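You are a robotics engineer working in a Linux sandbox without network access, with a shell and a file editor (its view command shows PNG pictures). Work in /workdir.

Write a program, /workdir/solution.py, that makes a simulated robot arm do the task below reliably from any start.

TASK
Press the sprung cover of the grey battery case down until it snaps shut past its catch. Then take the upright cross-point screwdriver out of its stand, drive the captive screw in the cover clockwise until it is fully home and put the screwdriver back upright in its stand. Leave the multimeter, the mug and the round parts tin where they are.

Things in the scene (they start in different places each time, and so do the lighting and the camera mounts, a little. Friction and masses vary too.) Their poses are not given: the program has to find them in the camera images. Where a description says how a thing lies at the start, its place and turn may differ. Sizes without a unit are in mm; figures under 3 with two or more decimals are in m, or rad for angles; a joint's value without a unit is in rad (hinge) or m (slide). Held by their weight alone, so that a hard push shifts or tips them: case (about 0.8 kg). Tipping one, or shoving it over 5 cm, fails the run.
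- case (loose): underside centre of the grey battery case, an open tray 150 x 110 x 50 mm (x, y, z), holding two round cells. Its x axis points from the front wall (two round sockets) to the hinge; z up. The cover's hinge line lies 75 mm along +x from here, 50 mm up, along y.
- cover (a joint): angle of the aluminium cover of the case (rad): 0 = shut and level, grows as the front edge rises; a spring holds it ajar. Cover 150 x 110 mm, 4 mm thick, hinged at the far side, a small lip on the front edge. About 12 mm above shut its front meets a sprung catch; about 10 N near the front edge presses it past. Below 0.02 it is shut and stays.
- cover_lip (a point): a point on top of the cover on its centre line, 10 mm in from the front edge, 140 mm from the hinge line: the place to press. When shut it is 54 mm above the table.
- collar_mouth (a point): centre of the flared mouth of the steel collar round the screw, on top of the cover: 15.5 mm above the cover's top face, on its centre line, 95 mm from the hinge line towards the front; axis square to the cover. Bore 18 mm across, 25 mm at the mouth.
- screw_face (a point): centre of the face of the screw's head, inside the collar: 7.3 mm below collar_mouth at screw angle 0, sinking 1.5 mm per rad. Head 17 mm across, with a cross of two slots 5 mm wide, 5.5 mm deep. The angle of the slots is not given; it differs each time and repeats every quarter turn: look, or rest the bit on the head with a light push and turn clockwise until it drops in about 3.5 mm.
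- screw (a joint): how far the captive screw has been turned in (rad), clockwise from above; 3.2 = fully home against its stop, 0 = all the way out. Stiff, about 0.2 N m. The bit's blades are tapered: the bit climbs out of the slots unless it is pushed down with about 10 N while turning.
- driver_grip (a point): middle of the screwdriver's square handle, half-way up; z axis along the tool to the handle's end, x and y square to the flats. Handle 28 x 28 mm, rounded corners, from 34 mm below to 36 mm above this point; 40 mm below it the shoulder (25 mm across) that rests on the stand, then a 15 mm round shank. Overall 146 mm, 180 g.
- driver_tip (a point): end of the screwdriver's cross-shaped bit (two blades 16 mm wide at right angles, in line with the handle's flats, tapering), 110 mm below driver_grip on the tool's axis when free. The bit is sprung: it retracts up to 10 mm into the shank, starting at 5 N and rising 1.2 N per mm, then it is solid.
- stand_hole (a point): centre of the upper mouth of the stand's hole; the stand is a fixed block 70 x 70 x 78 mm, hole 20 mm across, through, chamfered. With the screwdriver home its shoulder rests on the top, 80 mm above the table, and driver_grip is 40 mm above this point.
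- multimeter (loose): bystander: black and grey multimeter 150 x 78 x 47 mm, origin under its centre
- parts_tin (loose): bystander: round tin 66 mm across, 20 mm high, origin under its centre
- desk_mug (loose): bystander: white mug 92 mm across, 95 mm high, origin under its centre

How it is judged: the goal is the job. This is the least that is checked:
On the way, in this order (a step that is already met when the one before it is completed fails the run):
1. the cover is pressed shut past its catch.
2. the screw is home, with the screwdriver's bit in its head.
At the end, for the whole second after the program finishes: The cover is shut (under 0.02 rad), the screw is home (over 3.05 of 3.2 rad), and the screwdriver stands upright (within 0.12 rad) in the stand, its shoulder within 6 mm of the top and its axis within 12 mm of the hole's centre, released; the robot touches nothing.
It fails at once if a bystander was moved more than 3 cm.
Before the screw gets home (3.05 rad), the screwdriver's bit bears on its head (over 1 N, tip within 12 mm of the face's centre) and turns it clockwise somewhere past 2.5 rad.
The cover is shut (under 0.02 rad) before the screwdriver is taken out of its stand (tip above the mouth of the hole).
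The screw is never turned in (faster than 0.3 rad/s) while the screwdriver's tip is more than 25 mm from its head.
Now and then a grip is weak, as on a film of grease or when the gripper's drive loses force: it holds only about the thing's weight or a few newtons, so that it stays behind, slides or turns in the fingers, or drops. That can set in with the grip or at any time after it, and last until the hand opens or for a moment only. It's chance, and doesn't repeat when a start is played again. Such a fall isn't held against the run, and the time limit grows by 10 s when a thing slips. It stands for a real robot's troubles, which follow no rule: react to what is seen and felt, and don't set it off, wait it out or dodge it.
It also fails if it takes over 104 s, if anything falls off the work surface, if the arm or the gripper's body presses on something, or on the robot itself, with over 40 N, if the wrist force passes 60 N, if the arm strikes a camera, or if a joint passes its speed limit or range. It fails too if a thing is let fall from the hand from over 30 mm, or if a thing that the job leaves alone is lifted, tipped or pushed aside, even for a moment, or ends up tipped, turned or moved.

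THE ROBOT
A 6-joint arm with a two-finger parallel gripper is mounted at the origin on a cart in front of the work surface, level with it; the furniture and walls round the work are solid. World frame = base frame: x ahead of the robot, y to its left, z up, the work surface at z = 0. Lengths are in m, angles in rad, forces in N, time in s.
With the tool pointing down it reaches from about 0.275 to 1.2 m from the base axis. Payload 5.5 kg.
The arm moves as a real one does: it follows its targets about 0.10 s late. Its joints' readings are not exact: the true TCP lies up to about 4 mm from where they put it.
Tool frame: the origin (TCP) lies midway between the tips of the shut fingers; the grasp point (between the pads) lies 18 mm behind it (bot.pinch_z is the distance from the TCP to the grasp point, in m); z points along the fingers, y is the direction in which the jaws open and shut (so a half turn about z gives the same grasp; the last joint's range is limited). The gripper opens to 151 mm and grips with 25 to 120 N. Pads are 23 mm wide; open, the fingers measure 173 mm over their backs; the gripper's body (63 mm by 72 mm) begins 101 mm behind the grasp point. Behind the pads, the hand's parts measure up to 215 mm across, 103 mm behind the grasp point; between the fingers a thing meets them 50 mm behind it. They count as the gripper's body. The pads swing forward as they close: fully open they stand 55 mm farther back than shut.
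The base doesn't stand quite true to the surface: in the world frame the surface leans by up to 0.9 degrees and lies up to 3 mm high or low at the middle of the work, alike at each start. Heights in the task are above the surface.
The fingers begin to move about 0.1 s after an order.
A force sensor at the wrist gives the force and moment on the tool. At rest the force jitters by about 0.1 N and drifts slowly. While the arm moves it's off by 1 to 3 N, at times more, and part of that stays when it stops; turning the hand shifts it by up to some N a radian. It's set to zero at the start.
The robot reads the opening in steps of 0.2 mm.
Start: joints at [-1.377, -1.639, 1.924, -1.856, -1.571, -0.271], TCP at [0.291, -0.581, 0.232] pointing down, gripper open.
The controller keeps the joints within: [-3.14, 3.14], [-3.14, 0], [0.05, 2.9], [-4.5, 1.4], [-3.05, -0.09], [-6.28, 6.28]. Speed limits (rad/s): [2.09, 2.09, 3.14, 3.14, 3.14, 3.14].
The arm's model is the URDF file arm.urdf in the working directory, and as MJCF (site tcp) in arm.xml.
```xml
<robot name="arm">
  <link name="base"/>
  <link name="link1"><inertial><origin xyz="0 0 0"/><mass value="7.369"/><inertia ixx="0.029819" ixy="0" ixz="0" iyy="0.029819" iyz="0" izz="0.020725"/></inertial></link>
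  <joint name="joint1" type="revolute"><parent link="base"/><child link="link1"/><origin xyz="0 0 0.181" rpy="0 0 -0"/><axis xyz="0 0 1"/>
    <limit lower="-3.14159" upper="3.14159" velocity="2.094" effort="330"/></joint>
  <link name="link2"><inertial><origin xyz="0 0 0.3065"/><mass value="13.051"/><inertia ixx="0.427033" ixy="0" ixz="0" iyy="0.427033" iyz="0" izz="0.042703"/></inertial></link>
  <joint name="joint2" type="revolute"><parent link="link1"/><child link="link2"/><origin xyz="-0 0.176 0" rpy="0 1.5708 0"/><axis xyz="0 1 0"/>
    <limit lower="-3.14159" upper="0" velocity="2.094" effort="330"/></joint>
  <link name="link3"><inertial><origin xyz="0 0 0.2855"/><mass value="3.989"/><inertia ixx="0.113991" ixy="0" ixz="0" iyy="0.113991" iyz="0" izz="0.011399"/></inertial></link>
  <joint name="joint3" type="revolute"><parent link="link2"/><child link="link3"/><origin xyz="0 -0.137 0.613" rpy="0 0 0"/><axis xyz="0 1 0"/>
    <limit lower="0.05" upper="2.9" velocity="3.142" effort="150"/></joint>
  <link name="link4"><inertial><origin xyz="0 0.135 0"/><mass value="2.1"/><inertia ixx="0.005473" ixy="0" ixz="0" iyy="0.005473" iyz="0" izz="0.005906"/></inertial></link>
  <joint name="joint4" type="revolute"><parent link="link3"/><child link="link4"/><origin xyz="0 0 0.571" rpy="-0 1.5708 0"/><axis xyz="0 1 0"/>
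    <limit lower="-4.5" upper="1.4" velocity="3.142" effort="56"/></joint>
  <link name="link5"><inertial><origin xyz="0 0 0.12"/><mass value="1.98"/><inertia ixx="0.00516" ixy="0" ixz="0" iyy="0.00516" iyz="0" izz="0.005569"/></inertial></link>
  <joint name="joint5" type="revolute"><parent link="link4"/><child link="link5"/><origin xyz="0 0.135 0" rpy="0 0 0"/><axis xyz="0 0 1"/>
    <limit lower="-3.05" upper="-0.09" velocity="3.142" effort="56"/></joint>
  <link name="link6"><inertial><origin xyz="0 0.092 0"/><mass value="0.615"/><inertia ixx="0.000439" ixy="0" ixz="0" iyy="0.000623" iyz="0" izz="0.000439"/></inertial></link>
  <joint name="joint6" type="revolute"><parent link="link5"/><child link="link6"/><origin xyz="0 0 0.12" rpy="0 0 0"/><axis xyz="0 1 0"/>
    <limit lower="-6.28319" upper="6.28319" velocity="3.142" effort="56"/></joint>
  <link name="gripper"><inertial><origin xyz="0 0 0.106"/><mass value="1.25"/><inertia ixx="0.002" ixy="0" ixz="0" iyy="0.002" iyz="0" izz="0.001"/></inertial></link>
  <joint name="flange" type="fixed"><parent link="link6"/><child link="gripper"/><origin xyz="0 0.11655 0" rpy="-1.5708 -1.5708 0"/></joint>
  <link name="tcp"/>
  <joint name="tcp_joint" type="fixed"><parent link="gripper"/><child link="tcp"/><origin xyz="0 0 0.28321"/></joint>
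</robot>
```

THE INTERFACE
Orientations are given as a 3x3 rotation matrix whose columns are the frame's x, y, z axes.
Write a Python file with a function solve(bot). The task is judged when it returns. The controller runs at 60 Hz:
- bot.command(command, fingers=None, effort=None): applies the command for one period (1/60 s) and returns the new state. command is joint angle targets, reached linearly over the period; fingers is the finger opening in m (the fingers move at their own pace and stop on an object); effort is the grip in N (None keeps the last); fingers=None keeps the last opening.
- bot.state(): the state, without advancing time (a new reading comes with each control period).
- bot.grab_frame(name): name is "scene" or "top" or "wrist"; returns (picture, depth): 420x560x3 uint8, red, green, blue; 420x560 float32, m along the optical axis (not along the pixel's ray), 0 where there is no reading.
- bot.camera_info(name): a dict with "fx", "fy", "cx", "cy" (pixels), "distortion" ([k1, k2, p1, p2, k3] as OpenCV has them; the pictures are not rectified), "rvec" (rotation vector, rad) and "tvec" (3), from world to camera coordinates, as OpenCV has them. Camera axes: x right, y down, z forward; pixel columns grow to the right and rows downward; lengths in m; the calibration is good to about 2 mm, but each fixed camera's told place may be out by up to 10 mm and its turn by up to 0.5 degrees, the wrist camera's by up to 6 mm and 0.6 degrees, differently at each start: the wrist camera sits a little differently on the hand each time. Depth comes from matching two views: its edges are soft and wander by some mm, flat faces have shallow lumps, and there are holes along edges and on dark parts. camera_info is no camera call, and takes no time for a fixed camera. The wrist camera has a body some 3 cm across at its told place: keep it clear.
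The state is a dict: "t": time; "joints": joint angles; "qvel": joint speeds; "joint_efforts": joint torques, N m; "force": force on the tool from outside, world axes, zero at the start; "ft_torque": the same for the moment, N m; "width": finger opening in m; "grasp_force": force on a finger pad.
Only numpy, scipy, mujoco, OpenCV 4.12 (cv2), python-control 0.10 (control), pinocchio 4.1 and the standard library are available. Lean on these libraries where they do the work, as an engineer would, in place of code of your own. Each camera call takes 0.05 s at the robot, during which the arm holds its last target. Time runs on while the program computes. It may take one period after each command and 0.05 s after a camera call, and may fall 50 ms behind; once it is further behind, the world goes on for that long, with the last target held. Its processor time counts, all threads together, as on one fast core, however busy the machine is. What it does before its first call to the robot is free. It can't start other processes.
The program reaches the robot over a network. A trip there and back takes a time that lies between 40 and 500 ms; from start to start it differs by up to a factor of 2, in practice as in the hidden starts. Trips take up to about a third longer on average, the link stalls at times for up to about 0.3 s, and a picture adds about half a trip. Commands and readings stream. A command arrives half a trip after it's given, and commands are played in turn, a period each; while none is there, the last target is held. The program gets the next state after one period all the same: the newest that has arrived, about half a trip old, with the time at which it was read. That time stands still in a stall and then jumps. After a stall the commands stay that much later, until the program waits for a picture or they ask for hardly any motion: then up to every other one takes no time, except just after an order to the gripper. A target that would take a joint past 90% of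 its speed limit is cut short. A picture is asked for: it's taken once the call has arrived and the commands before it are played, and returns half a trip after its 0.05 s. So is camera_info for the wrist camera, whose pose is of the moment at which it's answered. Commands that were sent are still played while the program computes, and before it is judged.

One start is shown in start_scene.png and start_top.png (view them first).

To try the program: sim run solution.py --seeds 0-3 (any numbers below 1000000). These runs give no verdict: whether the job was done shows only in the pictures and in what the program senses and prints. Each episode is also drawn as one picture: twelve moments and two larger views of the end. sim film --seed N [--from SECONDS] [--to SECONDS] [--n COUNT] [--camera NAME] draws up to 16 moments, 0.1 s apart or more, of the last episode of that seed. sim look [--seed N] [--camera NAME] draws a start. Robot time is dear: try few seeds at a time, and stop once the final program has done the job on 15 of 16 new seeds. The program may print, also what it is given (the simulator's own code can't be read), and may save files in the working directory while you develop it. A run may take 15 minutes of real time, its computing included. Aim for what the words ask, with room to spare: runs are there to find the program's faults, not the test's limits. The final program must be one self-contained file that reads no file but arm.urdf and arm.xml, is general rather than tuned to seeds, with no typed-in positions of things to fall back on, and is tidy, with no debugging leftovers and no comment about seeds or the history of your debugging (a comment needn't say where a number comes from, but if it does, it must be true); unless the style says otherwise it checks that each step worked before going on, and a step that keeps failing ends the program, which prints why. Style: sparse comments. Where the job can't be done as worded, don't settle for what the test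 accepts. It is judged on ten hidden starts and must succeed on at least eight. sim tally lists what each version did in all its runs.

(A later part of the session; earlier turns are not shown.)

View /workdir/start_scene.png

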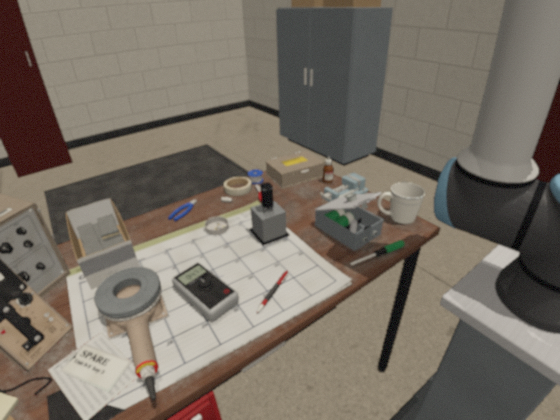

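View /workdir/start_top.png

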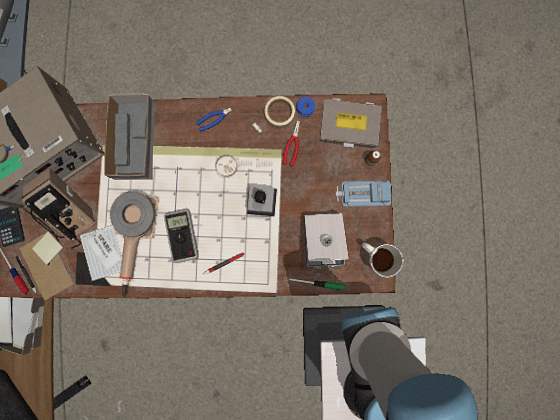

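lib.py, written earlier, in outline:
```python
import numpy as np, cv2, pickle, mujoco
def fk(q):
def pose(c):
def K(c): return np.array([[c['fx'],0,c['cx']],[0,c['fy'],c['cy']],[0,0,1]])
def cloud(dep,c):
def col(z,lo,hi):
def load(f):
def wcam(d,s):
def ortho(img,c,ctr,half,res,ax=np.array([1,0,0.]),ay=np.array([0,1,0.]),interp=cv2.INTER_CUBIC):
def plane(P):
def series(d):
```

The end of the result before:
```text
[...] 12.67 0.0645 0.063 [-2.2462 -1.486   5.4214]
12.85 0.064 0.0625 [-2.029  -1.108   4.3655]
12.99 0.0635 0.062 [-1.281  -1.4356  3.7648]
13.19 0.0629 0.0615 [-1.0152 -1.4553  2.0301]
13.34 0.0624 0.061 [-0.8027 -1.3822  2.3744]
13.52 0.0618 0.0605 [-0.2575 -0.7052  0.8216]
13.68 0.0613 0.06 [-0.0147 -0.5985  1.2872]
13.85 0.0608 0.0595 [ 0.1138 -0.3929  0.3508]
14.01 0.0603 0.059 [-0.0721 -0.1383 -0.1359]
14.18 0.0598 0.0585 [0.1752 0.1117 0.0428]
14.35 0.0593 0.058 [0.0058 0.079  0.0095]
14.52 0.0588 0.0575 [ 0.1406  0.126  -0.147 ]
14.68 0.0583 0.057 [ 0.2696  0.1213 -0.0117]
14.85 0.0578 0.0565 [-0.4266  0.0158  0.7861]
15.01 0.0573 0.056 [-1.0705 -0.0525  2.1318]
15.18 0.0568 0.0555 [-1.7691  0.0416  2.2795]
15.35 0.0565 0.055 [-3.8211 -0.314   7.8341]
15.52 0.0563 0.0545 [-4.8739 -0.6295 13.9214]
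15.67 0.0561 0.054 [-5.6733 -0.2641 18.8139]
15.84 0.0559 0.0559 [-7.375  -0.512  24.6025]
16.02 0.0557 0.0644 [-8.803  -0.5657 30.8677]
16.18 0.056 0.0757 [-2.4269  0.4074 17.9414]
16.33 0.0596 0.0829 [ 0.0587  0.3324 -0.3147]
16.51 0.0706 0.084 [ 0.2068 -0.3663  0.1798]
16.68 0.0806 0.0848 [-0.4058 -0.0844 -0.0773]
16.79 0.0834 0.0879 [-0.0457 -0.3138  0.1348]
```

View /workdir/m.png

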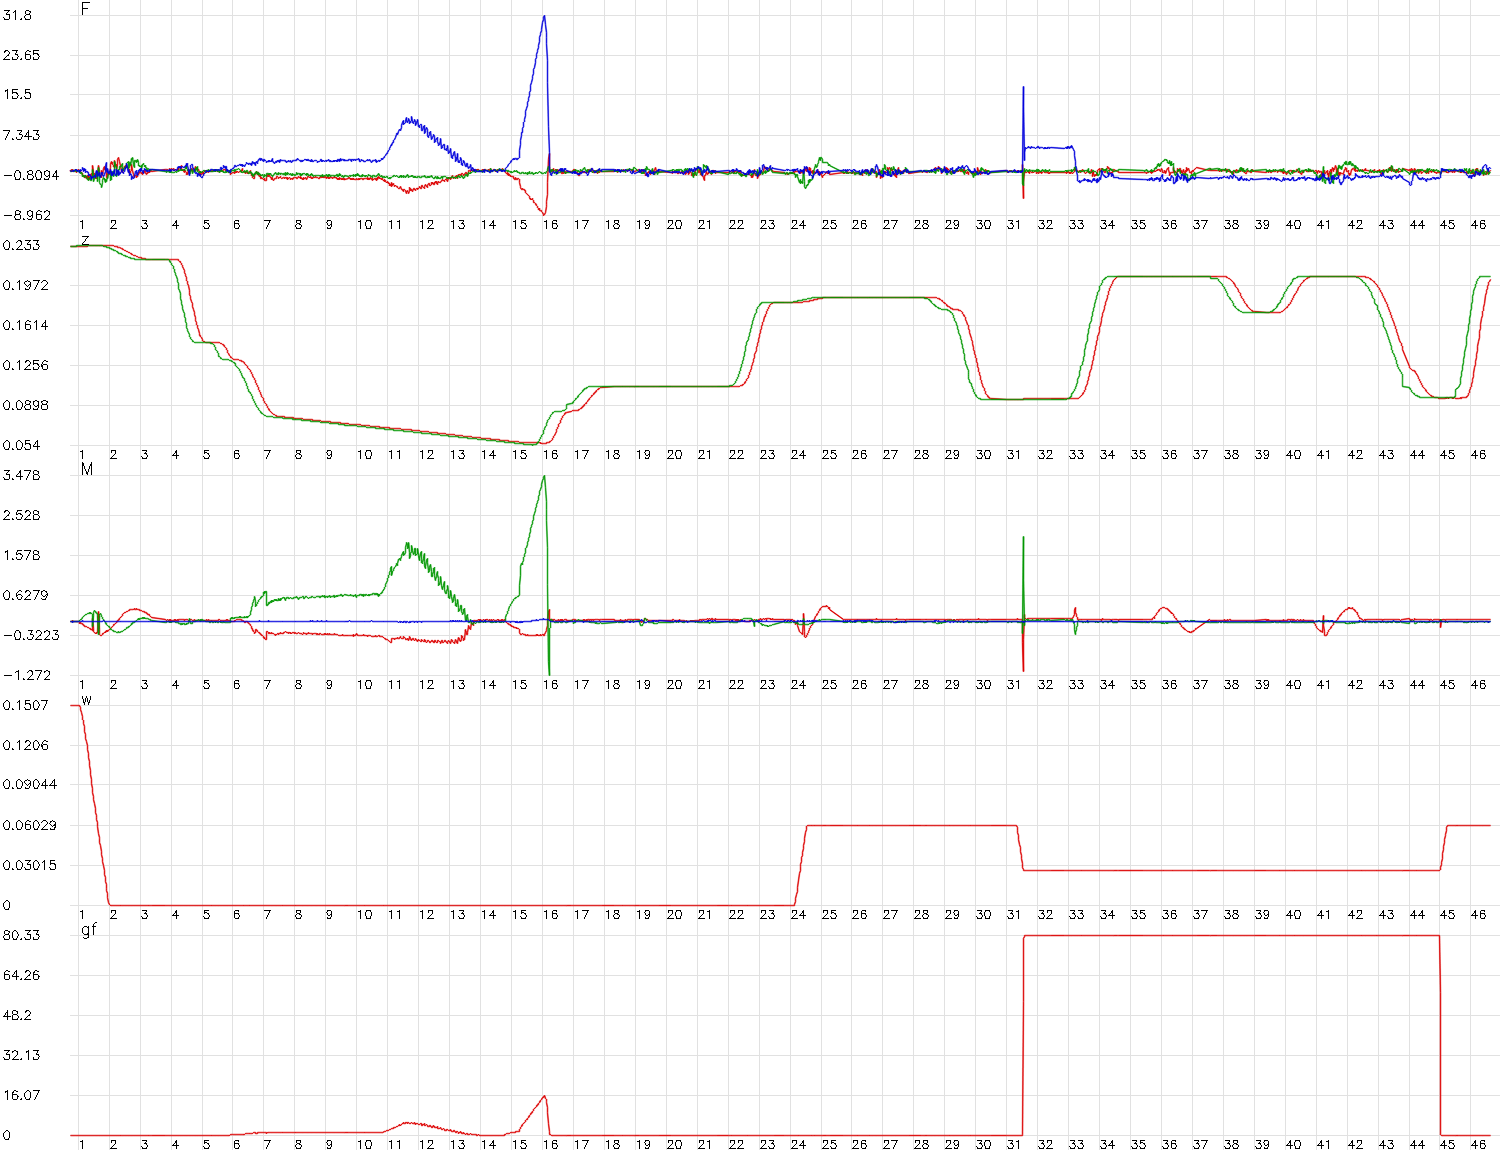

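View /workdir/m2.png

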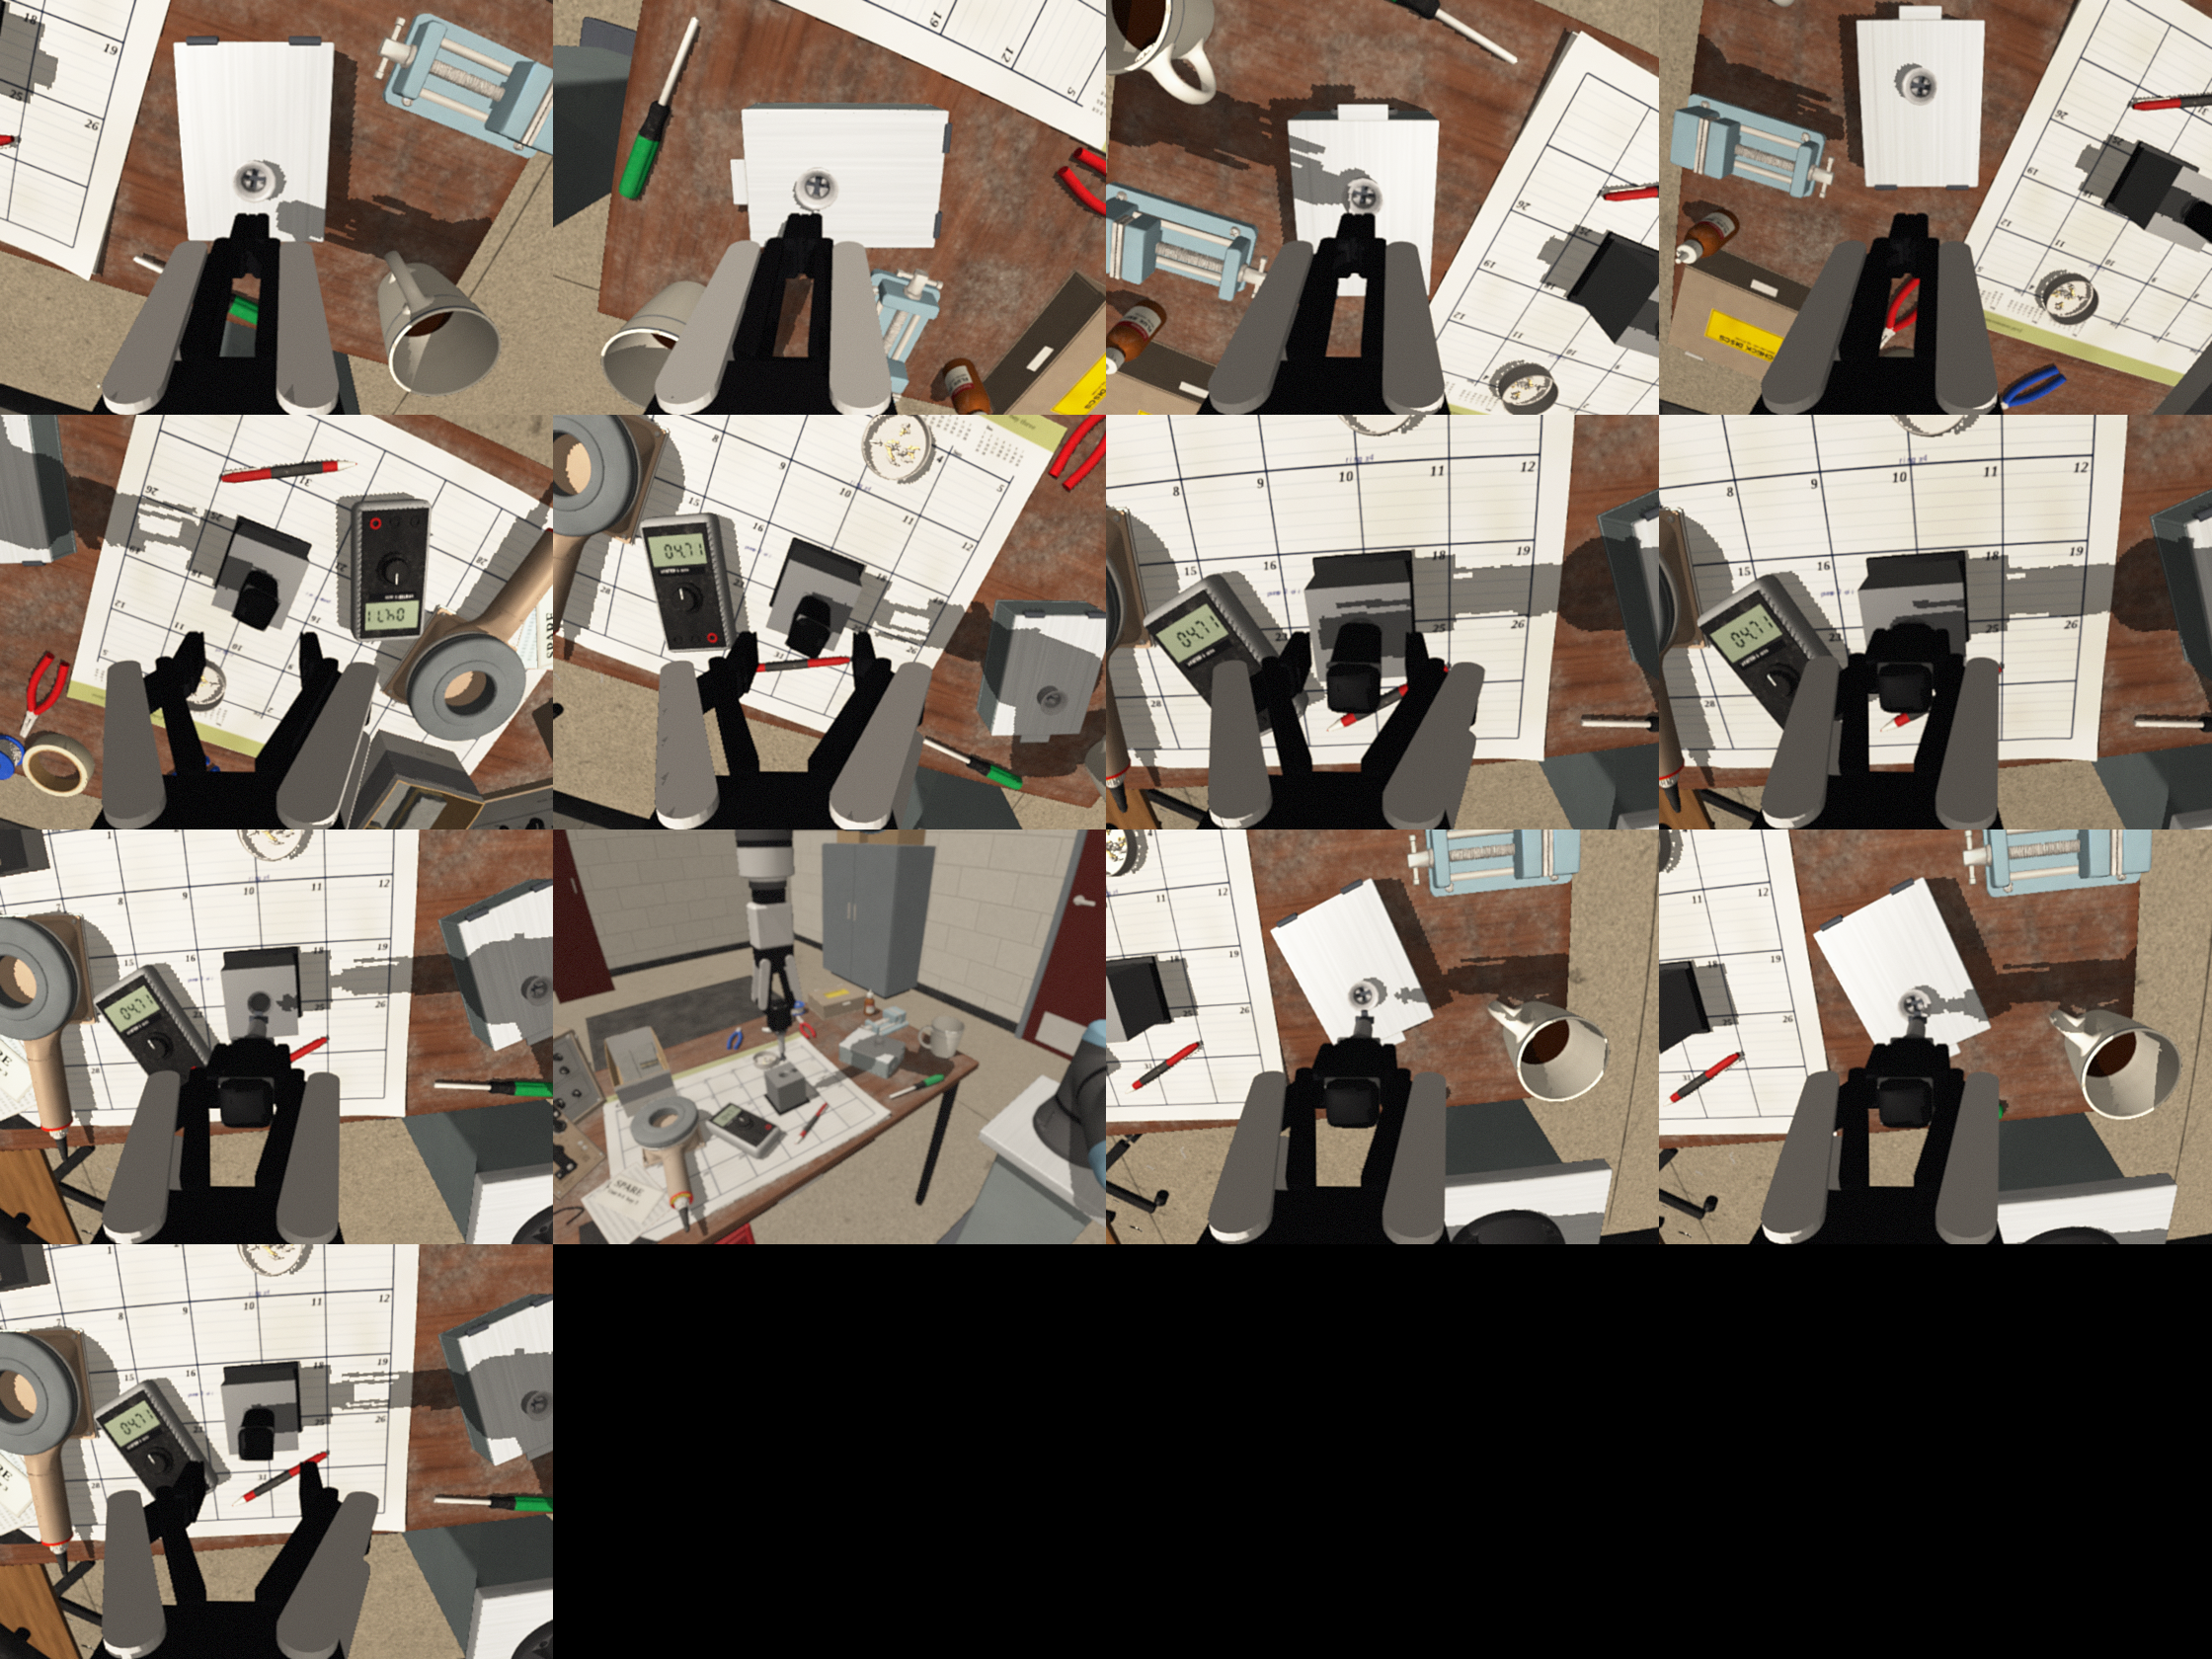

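```bash
cd /workdir; sim film --seed 1 --from 30 --to 37 --n 12 --camera wrist; python3 -c "
from lib import *
d=load('data/p2_31534.pkl')
rows=[];T=[];U=[]
for n,(im,dep),s,k in d['frames'][2:6]:
    c=wcam(d,s);P=cloud(dep,c);Q=P.reshape(-1,3); ctr=np.array([.4675,.1636,.0645])
    r=np.linalg.norm(Q[:,:2]-ctr[:2],axis=1); print(plane(Q[(r>.025)&(r<.045)&(abs(Q[:,2]-.056)<.008)]))
    T.append(ortho(im[...,::-1].copy(),c,ctr,.025,.000125));U.append(ortho(col(P[...,2],.05,.075),c,ctr+[0,0,.006],.025,.000125,interp=0))
rows=[np.hstack(T),np.hstack(U)];T=[];U=[]
for j in (9,10,12,13):
    n,(im,dep),s,k=d['frames'][j]
    c=wcam(d,s);P=cloud(dep,c);p,R=fk(s['joints']);L=(P-p)@R
    sl=np.s_[160:310,180:330]
    g=(255*(im[...,::-1]/255.)**.6).astype(np.uint8)
    T.append(cv2.resize(g[sl],(401,401),interpolation=cv2.INTER_CUBIC));U.append(cv2.resize(col(L[...,2],-.07,.11)[sl],(401,401),interpolation=0))
cv2.imwrite('m.png',np.vstack(rows+[np.hstack(T),np.hstack(U)]))
"; ls -t pics | head -1
```

View /workdir/m.png

```text
picture: /workdir/pics/part_0_1.png
(array([ 0.0037, -0.0109,  0.0552]), np.float64(0.0006537353441936189))
(array([ 0.0018, -0.0063,  0.0555]), np.float64(0.000665258945923426))
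(array([-0.0041, -0.0079,  0.0551]), np.float64(0.0006428287964226688))
(array([-0.0041, -0.0041,  0.0551]), np.float64(0.0007644478197584827))
part_0_1.png
```

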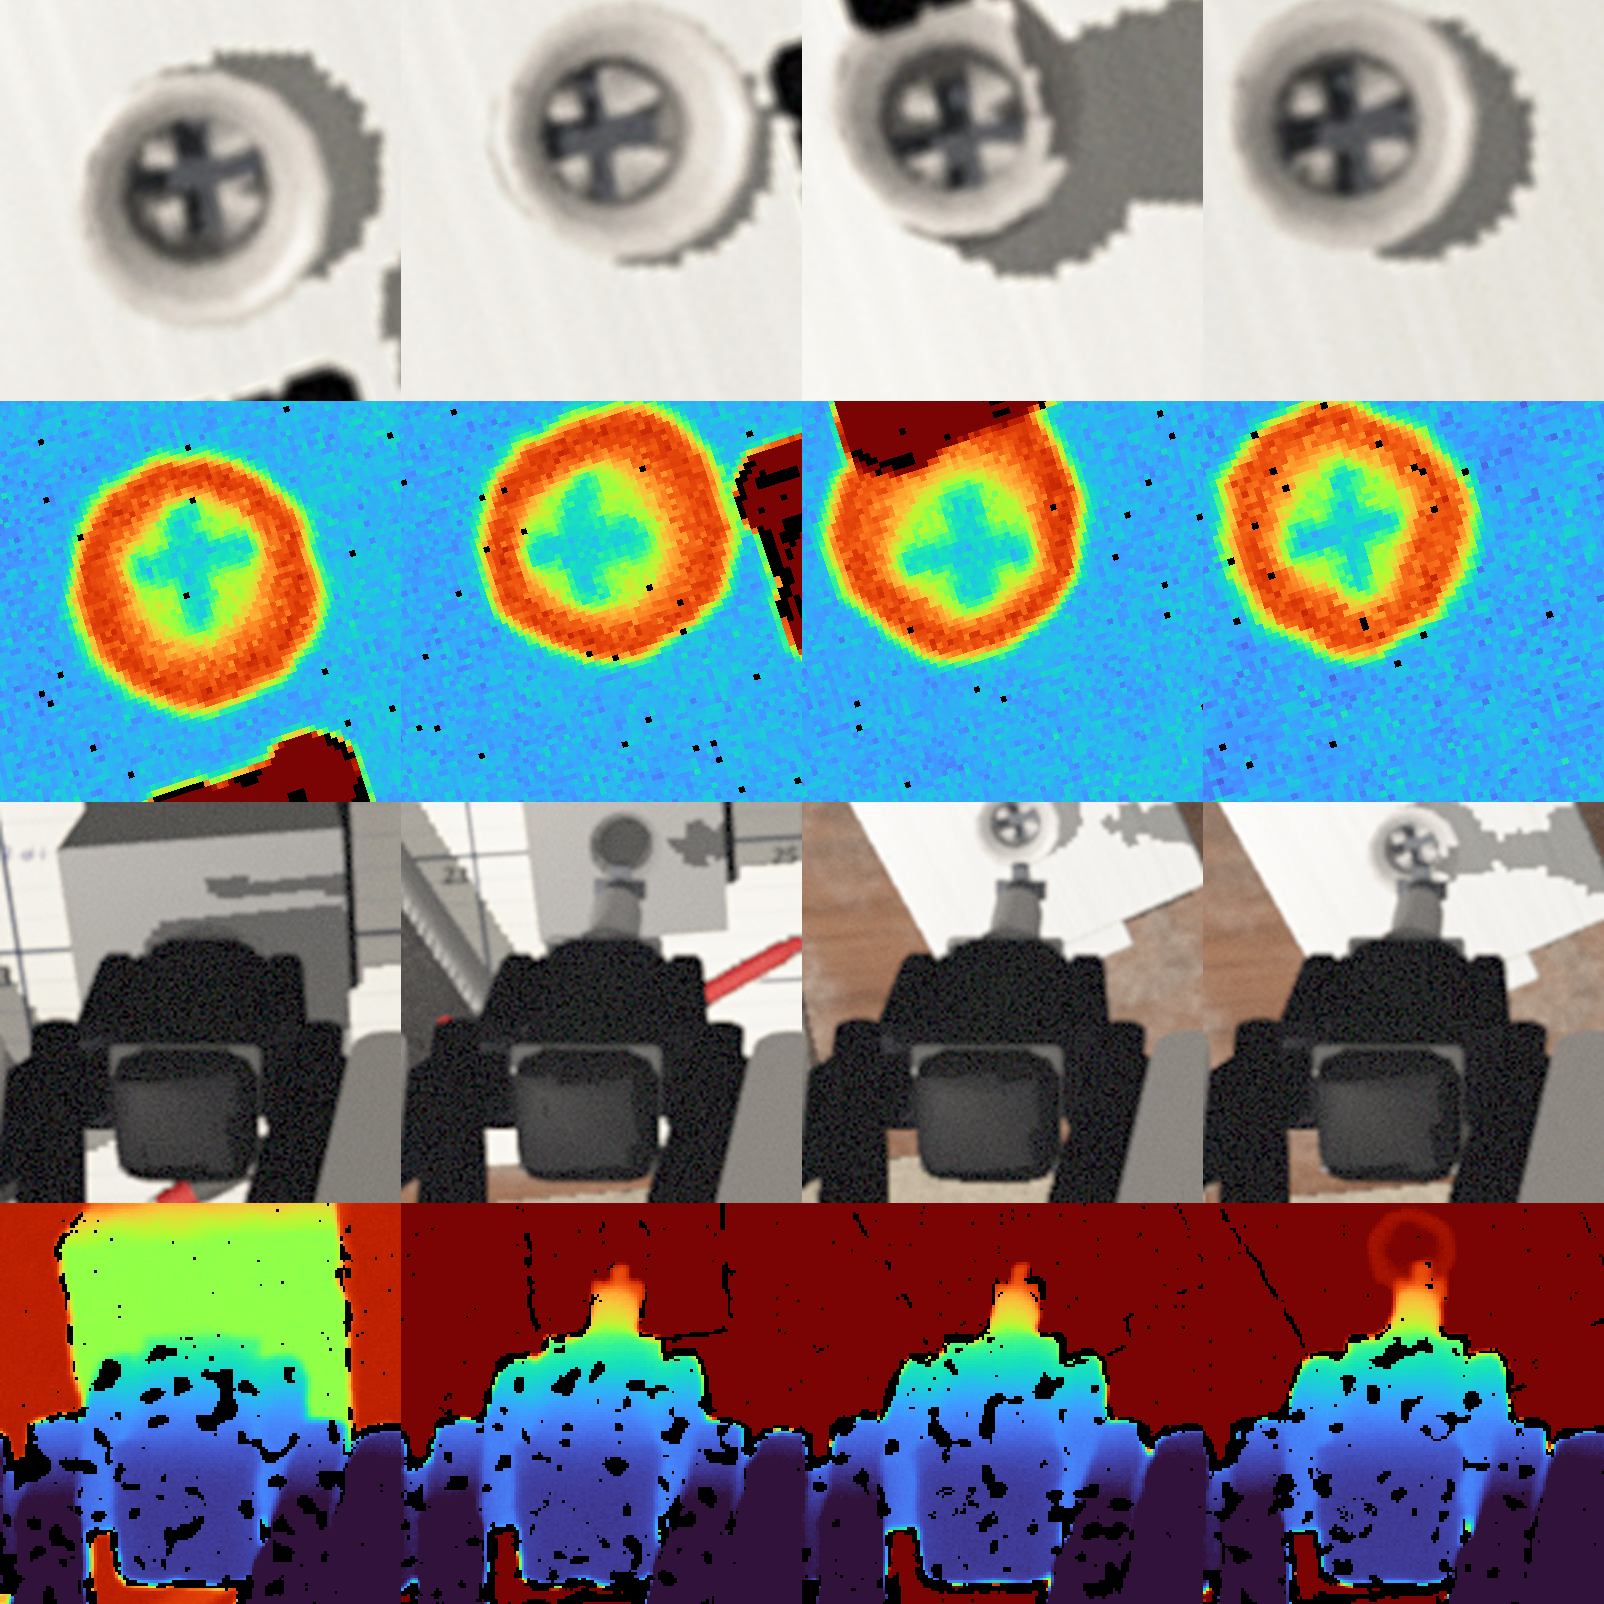

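View /workdir/pics/part_0_1.png

```bash
cd /workdir; python3 -c "
from lib import *
d=load('data/p2_31534.pkl'); o=series(d); t=o['t']
for i in np.where((t>31)&(t<31.7))[0]: print('%.2f'%t[i],o['width'][i],o['grasp_force'][i].round(1),o['force'][i],o['ft_torque'][i])
for i in np.where((t>32.5)&(t<46))[0][::25]: print('%.2f'%t[i],o['width'][i],o['grasp_force'][i].round(1),o['force'][i],o['ft_torque'][i])
for j in (10,12):
    n,(im,dep),s,k=d['frames'][j]
    c=wcam(d,s);P=cloud(dep,c);p,R=fk(s['joints']);L=((P-p)@R).reshape(-1,3)
    L=L[(abs(L[:,0])<.03)&(abs(L[:,1])<.0125)]
    for z in np.arange(-.07,.1,.005):
        Q=L[(L[:,2]>=z)&(L[:,2]<z+.005)]
        if len(Q): print('%.3f'%z,len(Q),(np.percentile(Q[:,0],[5,50,95])*1e3).round(1),(np.percentile(Q[:,1],[5,50,95])*1e3).round(1))
"
```

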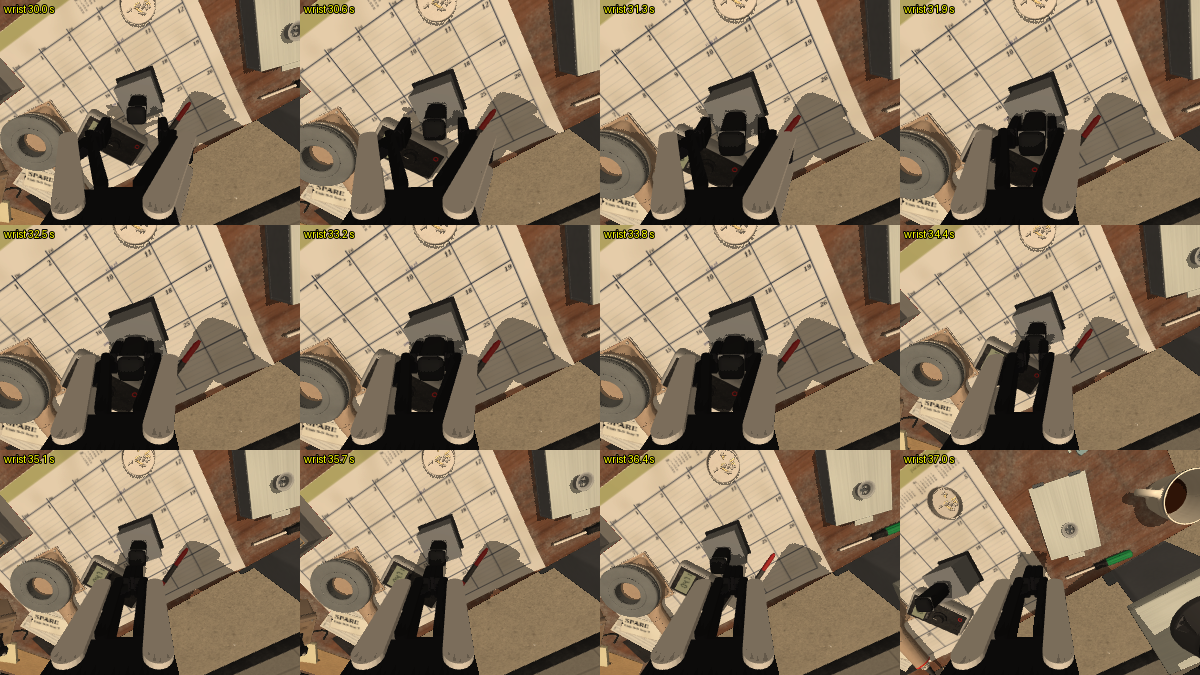

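```text
31.03 0.059926 0.0 [-0.2227 -0.0958  0.0085] [ 0.0447 -0.0141 -0.0016]
31.05 0.059926 0.0 [-0.175  -0.1739 -0.2369] [ 0.0523 -0.0153 -0.0066]
31.07 0.059926 0.0 [-0.1916 -0.0545 -0.2287] [ 0.0359 -0.0103 -0.0007]
31.07 0.059926 0.0 [-0.1916 -0.0545 -0.2287] [ 0.0359 -0.0103 -0.0007]
31.08 0.059926 0.0 [ 0.0102 -0.0703 -0.0741] [ 0.052  -0.0103 -0.0005]
31.10 0.059926 0.0 [-0.0711 -0.0049 -0.0504] [ 0.0483 -0.0067 -0.0024]
31.11 0.059926 0.0 [ 0.0336 -0.1426 -0.0066] [ 0.044  -0.0037  0.0067]
31.12 0.059926 0.0 [-0.1282 -0.1746 -0.1871] [ 0.0523 -0.0016 -0.0007]
31.14 0.059926 0.0 [-0.0874  0.0123 -0.0662] [ 0.0397 -0.0148 -0.013 ]
31.17 0.059926 0.0 [-0.0035 -0.1346 -0.0934] [ 0.0471 -0.0117  0.0013]
31.18 0.059926 0.0 [-0.173  -0.2565 -0.1334] [ 0.0506 -0.0092  0.0043]
31.20 0.059926 0.0 [-0.1372 -0.1102 -0.1534] [ 0.0409 -0.009  -0.0012]
31.23 0.059926 0.0 [ 0.0081 -0.1899 -0.175 ] [ 0.0507 -0.0038  0.003 ]
31.24 0.059926 0.0 [-0.0881 -0.1383  0.2291] [ 0.0511 -0.0101  0.0055]
31.27 0.059926 0.0 [ 0.1658 -0.2417  0.0062] [ 0.0477 -0.0086 -0.0014]
31.28 0.059926 0.0 [-0.0676 -0.0756 -0.1747] [ 0.04   -0.0098 -0.0007]
31.30 0.059926 0.0 [-0.0594 -0.355   0.0272] [ 0.047  -0.0125 -0.0016]
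31.32 0.059926 0.0 [-0.025  -0.3025 -0.1101] [ 0.0511 -0.0099  0.0023]
31.33 0.058432 0.0 [ 0.1424 -0.1905 -0.2524] [ 0.0536 -0.0062 -0.0035]
31.35 0.056274 0.0 [-0.1356 -0.1737 -0.3099] [ 0.0439 -0.0221 -0.0071]
31.36 0.054946 0.0 [-0.0065 -0.2196 -0.1774] [ 0.0656 -0.0221  0.0054]
31.38 0.052289999999999996 0.0 [-0.014  -0.1135  0.0641] [ 0.0455 -0.0216  0.0006]
31.39 0.049634 0.0 [ 0.1037 -0.0914 -0.2239] [ 0.0469 -0.012   0.0022]
31.42 0.045649999999999996 0.0 [-0.1476 -0.0092 -0.1886] [ 0.052  -0.0146  0.0068]
31.43 0.042994 0.0 [-0.1248 -0.0334 -0.117 ] [ 0.0527 -0.0171 -0.0013]
31.45 0.040338 0.0 [-0.1689  0.0964 -0.2903] [ 0.0465 -0.0147 -0.0031]
31.45 0.040338 0.0 [-0.1689  0.0964 -0.2903] [ 0.0465 -0.0147 -0.0031]
31.47 0.037682 0.0 [ 0.1728  0.0231 -0.1704] [ 0.0517 -0.0195 -0.0037]
31.48 0.035026 0.0 [-0.0687 -0.1554 -0.3656] [ 0.0487 -0.0118  0.0045]
31.51 0.031042 0.0 [-0.1224 -0.0155  0.0314] [ 0.0462 -0.0117  0.0024]
31.52 0.028385999999999998 0.1 [ 1.2895 -2.4503 -0.0127] [-0.4914 -0.2827 -0.0075]
31.54 0.02656 53.8 [-5.5335 -3.0463 17.2021] [-1.1897  2.0145 -0.0196]
31.55 0.025896 78.7 [-2.3648 -1.1383 13.0809] [-0.4398  0.9933 -0.0014]
31.57 0.025896 79.9 [-0.035   0.477   2.2129] [ 0.1636 -0.1062  0.0014]
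31.58 0.025896 80.3 [-0.164  -0.0655  3.8656] [ 0.0951  0.0018 -0.0009]
31.60 0.025896 80.3 [-0.0604 -0.0992  4.8906] [ 0.0801 -0.0071  0.0013]
31.62 0.025896 80.3 [-0.3352  0.0294  4.7893] [ 0.0602  0.032  -0.0013]
31.63 0.025896 80.3 [-0.3235  0.2262  4.615 ] [0.0564 0.0381 0.0038]
31.67 0.025896 80.3 [-0.0913 -0.1027  4.8267] [0.0723 0.0335 0.0018]
31.68 0.025896 80.3 [-0.095   0.0702  4.7718] [0.0751 0.0356 0.0063]
31.69 0.025896 80.3 [-0.3131  0.0902  4.8419] [ 0.0656  0.0344 -0.0047]
32.88 0.025896 80.3 [-0.3033 -0.1868  4.6852] [0.0685 0.0343 0.0013]
33.27 0.025896 80.0 [ 0.0826 -0.0056 -0.9807] [ 0.0832 -0.1033  0.0039]
33.72 0.025896 80.1 [-0.5012 -0.3809 -2.006 ] [ 0.0378 -0.0116  0.0036]
34.12 0.025896 80.1 [ 0.0185  0.1978 -0.8546] [ 0.0466 -0.0195  0.0088]
34.47 0.025896 80.1 [ 0.212  -0.0775 -1.2617] [ 0.0482 -0.0156 -0.0025]
35.77 0.025896 80.1 [ 0.0029  0.4046 -1.8974] [ 0.0814 -0.0229 -0.0063]
36.17 0.025896 80.1 [ 0.0219  2.4189 -1.7903] [ 0.3025 -0.0362 -0.0091]
36.60 0.025896 80.1 [ 0.4891 -0.4628 -1.7707] [-0.0601 -0.0094  0.0048]
37.02 0.025896 80.1 [-0.0292 -1.1071 -1.1065] [-0.2391  0.0027 -0.0004]
37.82 0.025896 80.1 [ 0.0563  0.4246 -1.3345] [ 0.0161 -0.0219  0.0006]
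38.23 0.025896 80.1 [-0.1127 -0.0202 -0.9716] [ 0.0396 -0.0223  0.0093]
38.64 0.025896 80.1 [ 0.0382  0.4238 -1.7297] [ 0.0197 -0.0213  0.0023]
39.44 0.025896 80.1 [ 0.0102 -0.0544 -1.6435] [ 0.0276 -0.0253 -0.0047]
39.85 0.025896 80.1 [-0.0361  0.1778 -1.9577] [ 0.0314 -0.0211 -0.005 ]
40.24 0.025896 80.1 [-0.0564  0.1379 -1.3793] [ 0.0228 -0.0082  0.0011]
40.69 0.025896 80.1 [-0.1048  0.2947 -1.4561] [ 0.0285 -0.0204 -0.0012]
41.12 0.025896 80.1 [-0.18   -1.4028 -1.7942] [-0.2197  0.0154 -0.0033]
41.52 0.025896 80.1 [ 0.5858 -2.3015 -1.6771] [-0.0963 -0.006   0.0081]
41.94 0.025896 80.1 [ 0.2791  1.301  -1.6107] [ 0.2763 -0.0457  0.001 ]
42.36 0.025896 80.1 [ 0.2705  0.3444 -1.059 ] [ 0.1452 -0.0302  0.0067]
42.78 0.025896 80.1 [-0.1307 -0.0082 -1.2909] [ 0.0409 -0.0218 -0.0107]
43.17 0.025896 80.1 [-0.0477 -0.3085 -0.6532] [ 0.0438 -0.0217  0.0059]
43.60 0.025896 80.1 [-0.0864 -0.0664 -1.3105] [ 0.0369 -0.0143 -0.0009]
44.03 0.025896 80.1 [ 0.2796 -0.2076 -2.8804] [ 0.0389 -0.0012  0.0003]
44.43 0.025896 80.1 [-0.2541  0.3208 -1.4888] [ 0.0464 -0.0124 -0.0034]
44.84 0.025896 80.1 [-0.215   0.0751 -1.7123] [ 0.0417 -0.0135 -0.001 ]
45.27 0.059926 0.0 [-0.2424  0.0832 -0.0613] [ 0.0351 -0.0023  0.0068]
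45.69 0.059926 0.0 [-0.1791  0.157   0.1588] [ 0.0445 -0.0089 -0.0006]
-0.070 1 [-14.8 -14.8 -14.8] [11.8 11.8 11.8]
-0.065 470 [-11.7  -2.6   4.3] [-6.6  1.5  8.4]
-0.060 1411 [-13.4   0.7   8.5] [-10.2  -0.3  11.7]
-0.055 324 [-18.8   9.2  10.1] [-12.1  -1.   11.2]
-0.050 192 [-5.5  9.4 10.1] [-8.9  1.7 11.2]
-0.045 170 [ 8.   9.6 10.2] [-9.8  0.7 11. ]
-0.040 178 [ 7.   9.6 10.2] [-11.5   0.5  11.4]
-0.035 171 [ 7.5  9.6 10.4] [-11.1  -0.7  11.2]
-0.030 146 [ 7.3  9.7 10.4] [-11.1   1.5  11.2]
-0.025 92 [ 7.2  9.8 10.4] [-11.6   1.3  11.7]
-0.020 98 [ 7.8  9.5 10.1] [-11.6   2.9  11.6]
-0.015 111 [ 8.3  9.4 10.1] [-10.5   2.4  10.9]
-0.010 122 [ 7.9  9.4 10.1] [-11.3   1.   11.3]
-0.005 118 [ 8.   9.6 10.5] [-10.9   1.   10.6]
0.000 71 [ 8.1  9.4 10.2] [-10.9   1.6  11.5]
0.005 33 [6.8 8.8 9.5] [-11.2   0.2   9.3]
0.010 25 [5.4 7.9 8.6] [-5.9  1.8 10.6]
0.015 20 [3.4 6.6 7.4] [-7.4  1.8  9.7]
0.020 16 [2.2 5.3 6.3] [-9.4  0.2  6.8]
0.025 17 [1.2 4.  4.8] [-5.3  2.3  8.9]
0.030 27 [0.3 3.3 3.9] [-3.5  2.1  7.5]
0.035 37 [-1.3  3.   3.9] [-3.5  1.2  6.4]
0.040 40 [-2.9  2.9  3.9] [-4.3  1.3  6.7]
0.045 37 [-4.6  2.8  3.9] [-5.   1.3  6.6]
0.050 39 [-5.2  2.9  3.8] [-4.3  2.7  7.2]
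0.055 22 [-3.5  2.2  3.5] [-4.4  2.8  7.1]
0.060 21 [-4.7  1.5  2.7] [-5.8  2.2  7.7]
0.065 22 [-5.1  0.3  1.7] [-5.3  3.1  7.6]
0.070 19 [-10.5  -0.4   0.8] [-4.3  2.6  7.4]
0.075 33 [-5.4 -0.4  2.9] [-4.7  2.3  7.6]
0.080 29 [-16.8  -2.1   2.5] [-6.   3.1  8.1]
0.085 23 [-11.7  -3.6   2.1] [-5.7  3.6  8.7]
0.090 16 [-22.9  -5.3  -0.7] [-7.9  1.3  8.9]
0.095 6 [-13.2  -6.6  -0.8] [-9.4 -2.5  7.3]
-0.065 471 [-11.8  -4.4   3.5] [-6.9  0.3  8.8]
-0.060 1445 [-13.8   0.1   8.7] [-10.3   0.6  11.6]
-0.055 295 [-18.2   9.2   9.9] [-12.2   0.1  11.2]
-0.050 164 [-22.6   9.4  10. ] [-10.2   3.8  11.6]
-0.045 161 [-25.9   9.4  10. ] [-8.1  3.1 11.4]
-0.040 167 [ 8.3  9.7 10.2] [-9.1  1.7 11.7]
-0.035 124 [ 8.4  9.8 10.5] [-9.6 -1.5 11.3]
-0.030 140 [ 7.7 10.  10.6] [-11.1  -1.7   9.6]
-0.025 124 [ 7.9  9.9 10.6] [-11.3  -0.6   8.7]
-0.020 118 [ 8.   9.7 10.2] [-11.3  -0.1   9.8]
-0.015 122 [ 8.   9.5 10.4] [-11.1   1.9  11.4]
-0.010 113 [ 8.7  9.5 10.3] [-8.9  1.1 11. ]
-0.005 108 [ 8.4  9.4 10.4] [-10.6   2.   11.3]
0.000 69 [ 7.5  9.4 10.3] [-11.2   2.2  12.2]
0.005 33 [7.1 8.5 9.7] [-11.1   2.   11.4]
0.010 25 [5.5 7.8 8.7] [-5.8  1.7  7.5]
0.015 20 [2.4 6.4 6.8] [-8.3  0.3  8.3]
0.020 15 [2.5 5.2 6.1] [-4.1  1.1  8.6]
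0.025 16 [1.2 4.1 5.1] [-2.9  2.   9.5]
0.030 23 [1.4 3.7 4.1] [-3.5  1.3  4.9]
0.035 37 [-0.7  3.   4.2] [-4.3  1.2  6.1]
0.040 35 [-2.6  3.1  4. ] [-5.   0.8  6. ]
0.045 34 [-2.6  2.5  3.8] [-3.5  1.8  6.6]
0.050 29 [-2.3  2.4  3.7] [-4.7  1.8  6.4]
0.055 22 [-3.9  1.7  3. ] [-4.6  1.9  7.1]
0.060 19 [-10.5  -0.8   2. ] [-5.3  3.   7. ]
0.065 16 [-7.2 -0.3  1.1] [-6.2  1.2  6.6]
0.070 21 [-10.   -1.1   0.4] [-6.7  1.6  7.4]
0.075 30 [-6.7  0.   3.2] [-4.8  1.5  6.5]
0.080 23 [-5.4 -2.8  3.1] [-5.4  2.2  6.4]
0.085 16 [-15.   -3.7   2.2] [-7.1  2.9  7. ]
0.090 11 [-12.5  -2.6   0.8] [-2.2  1.7  6.9]
0.095 8 [-19.4  -2.3  -0.3] [-6.8  2.   7.5]
```

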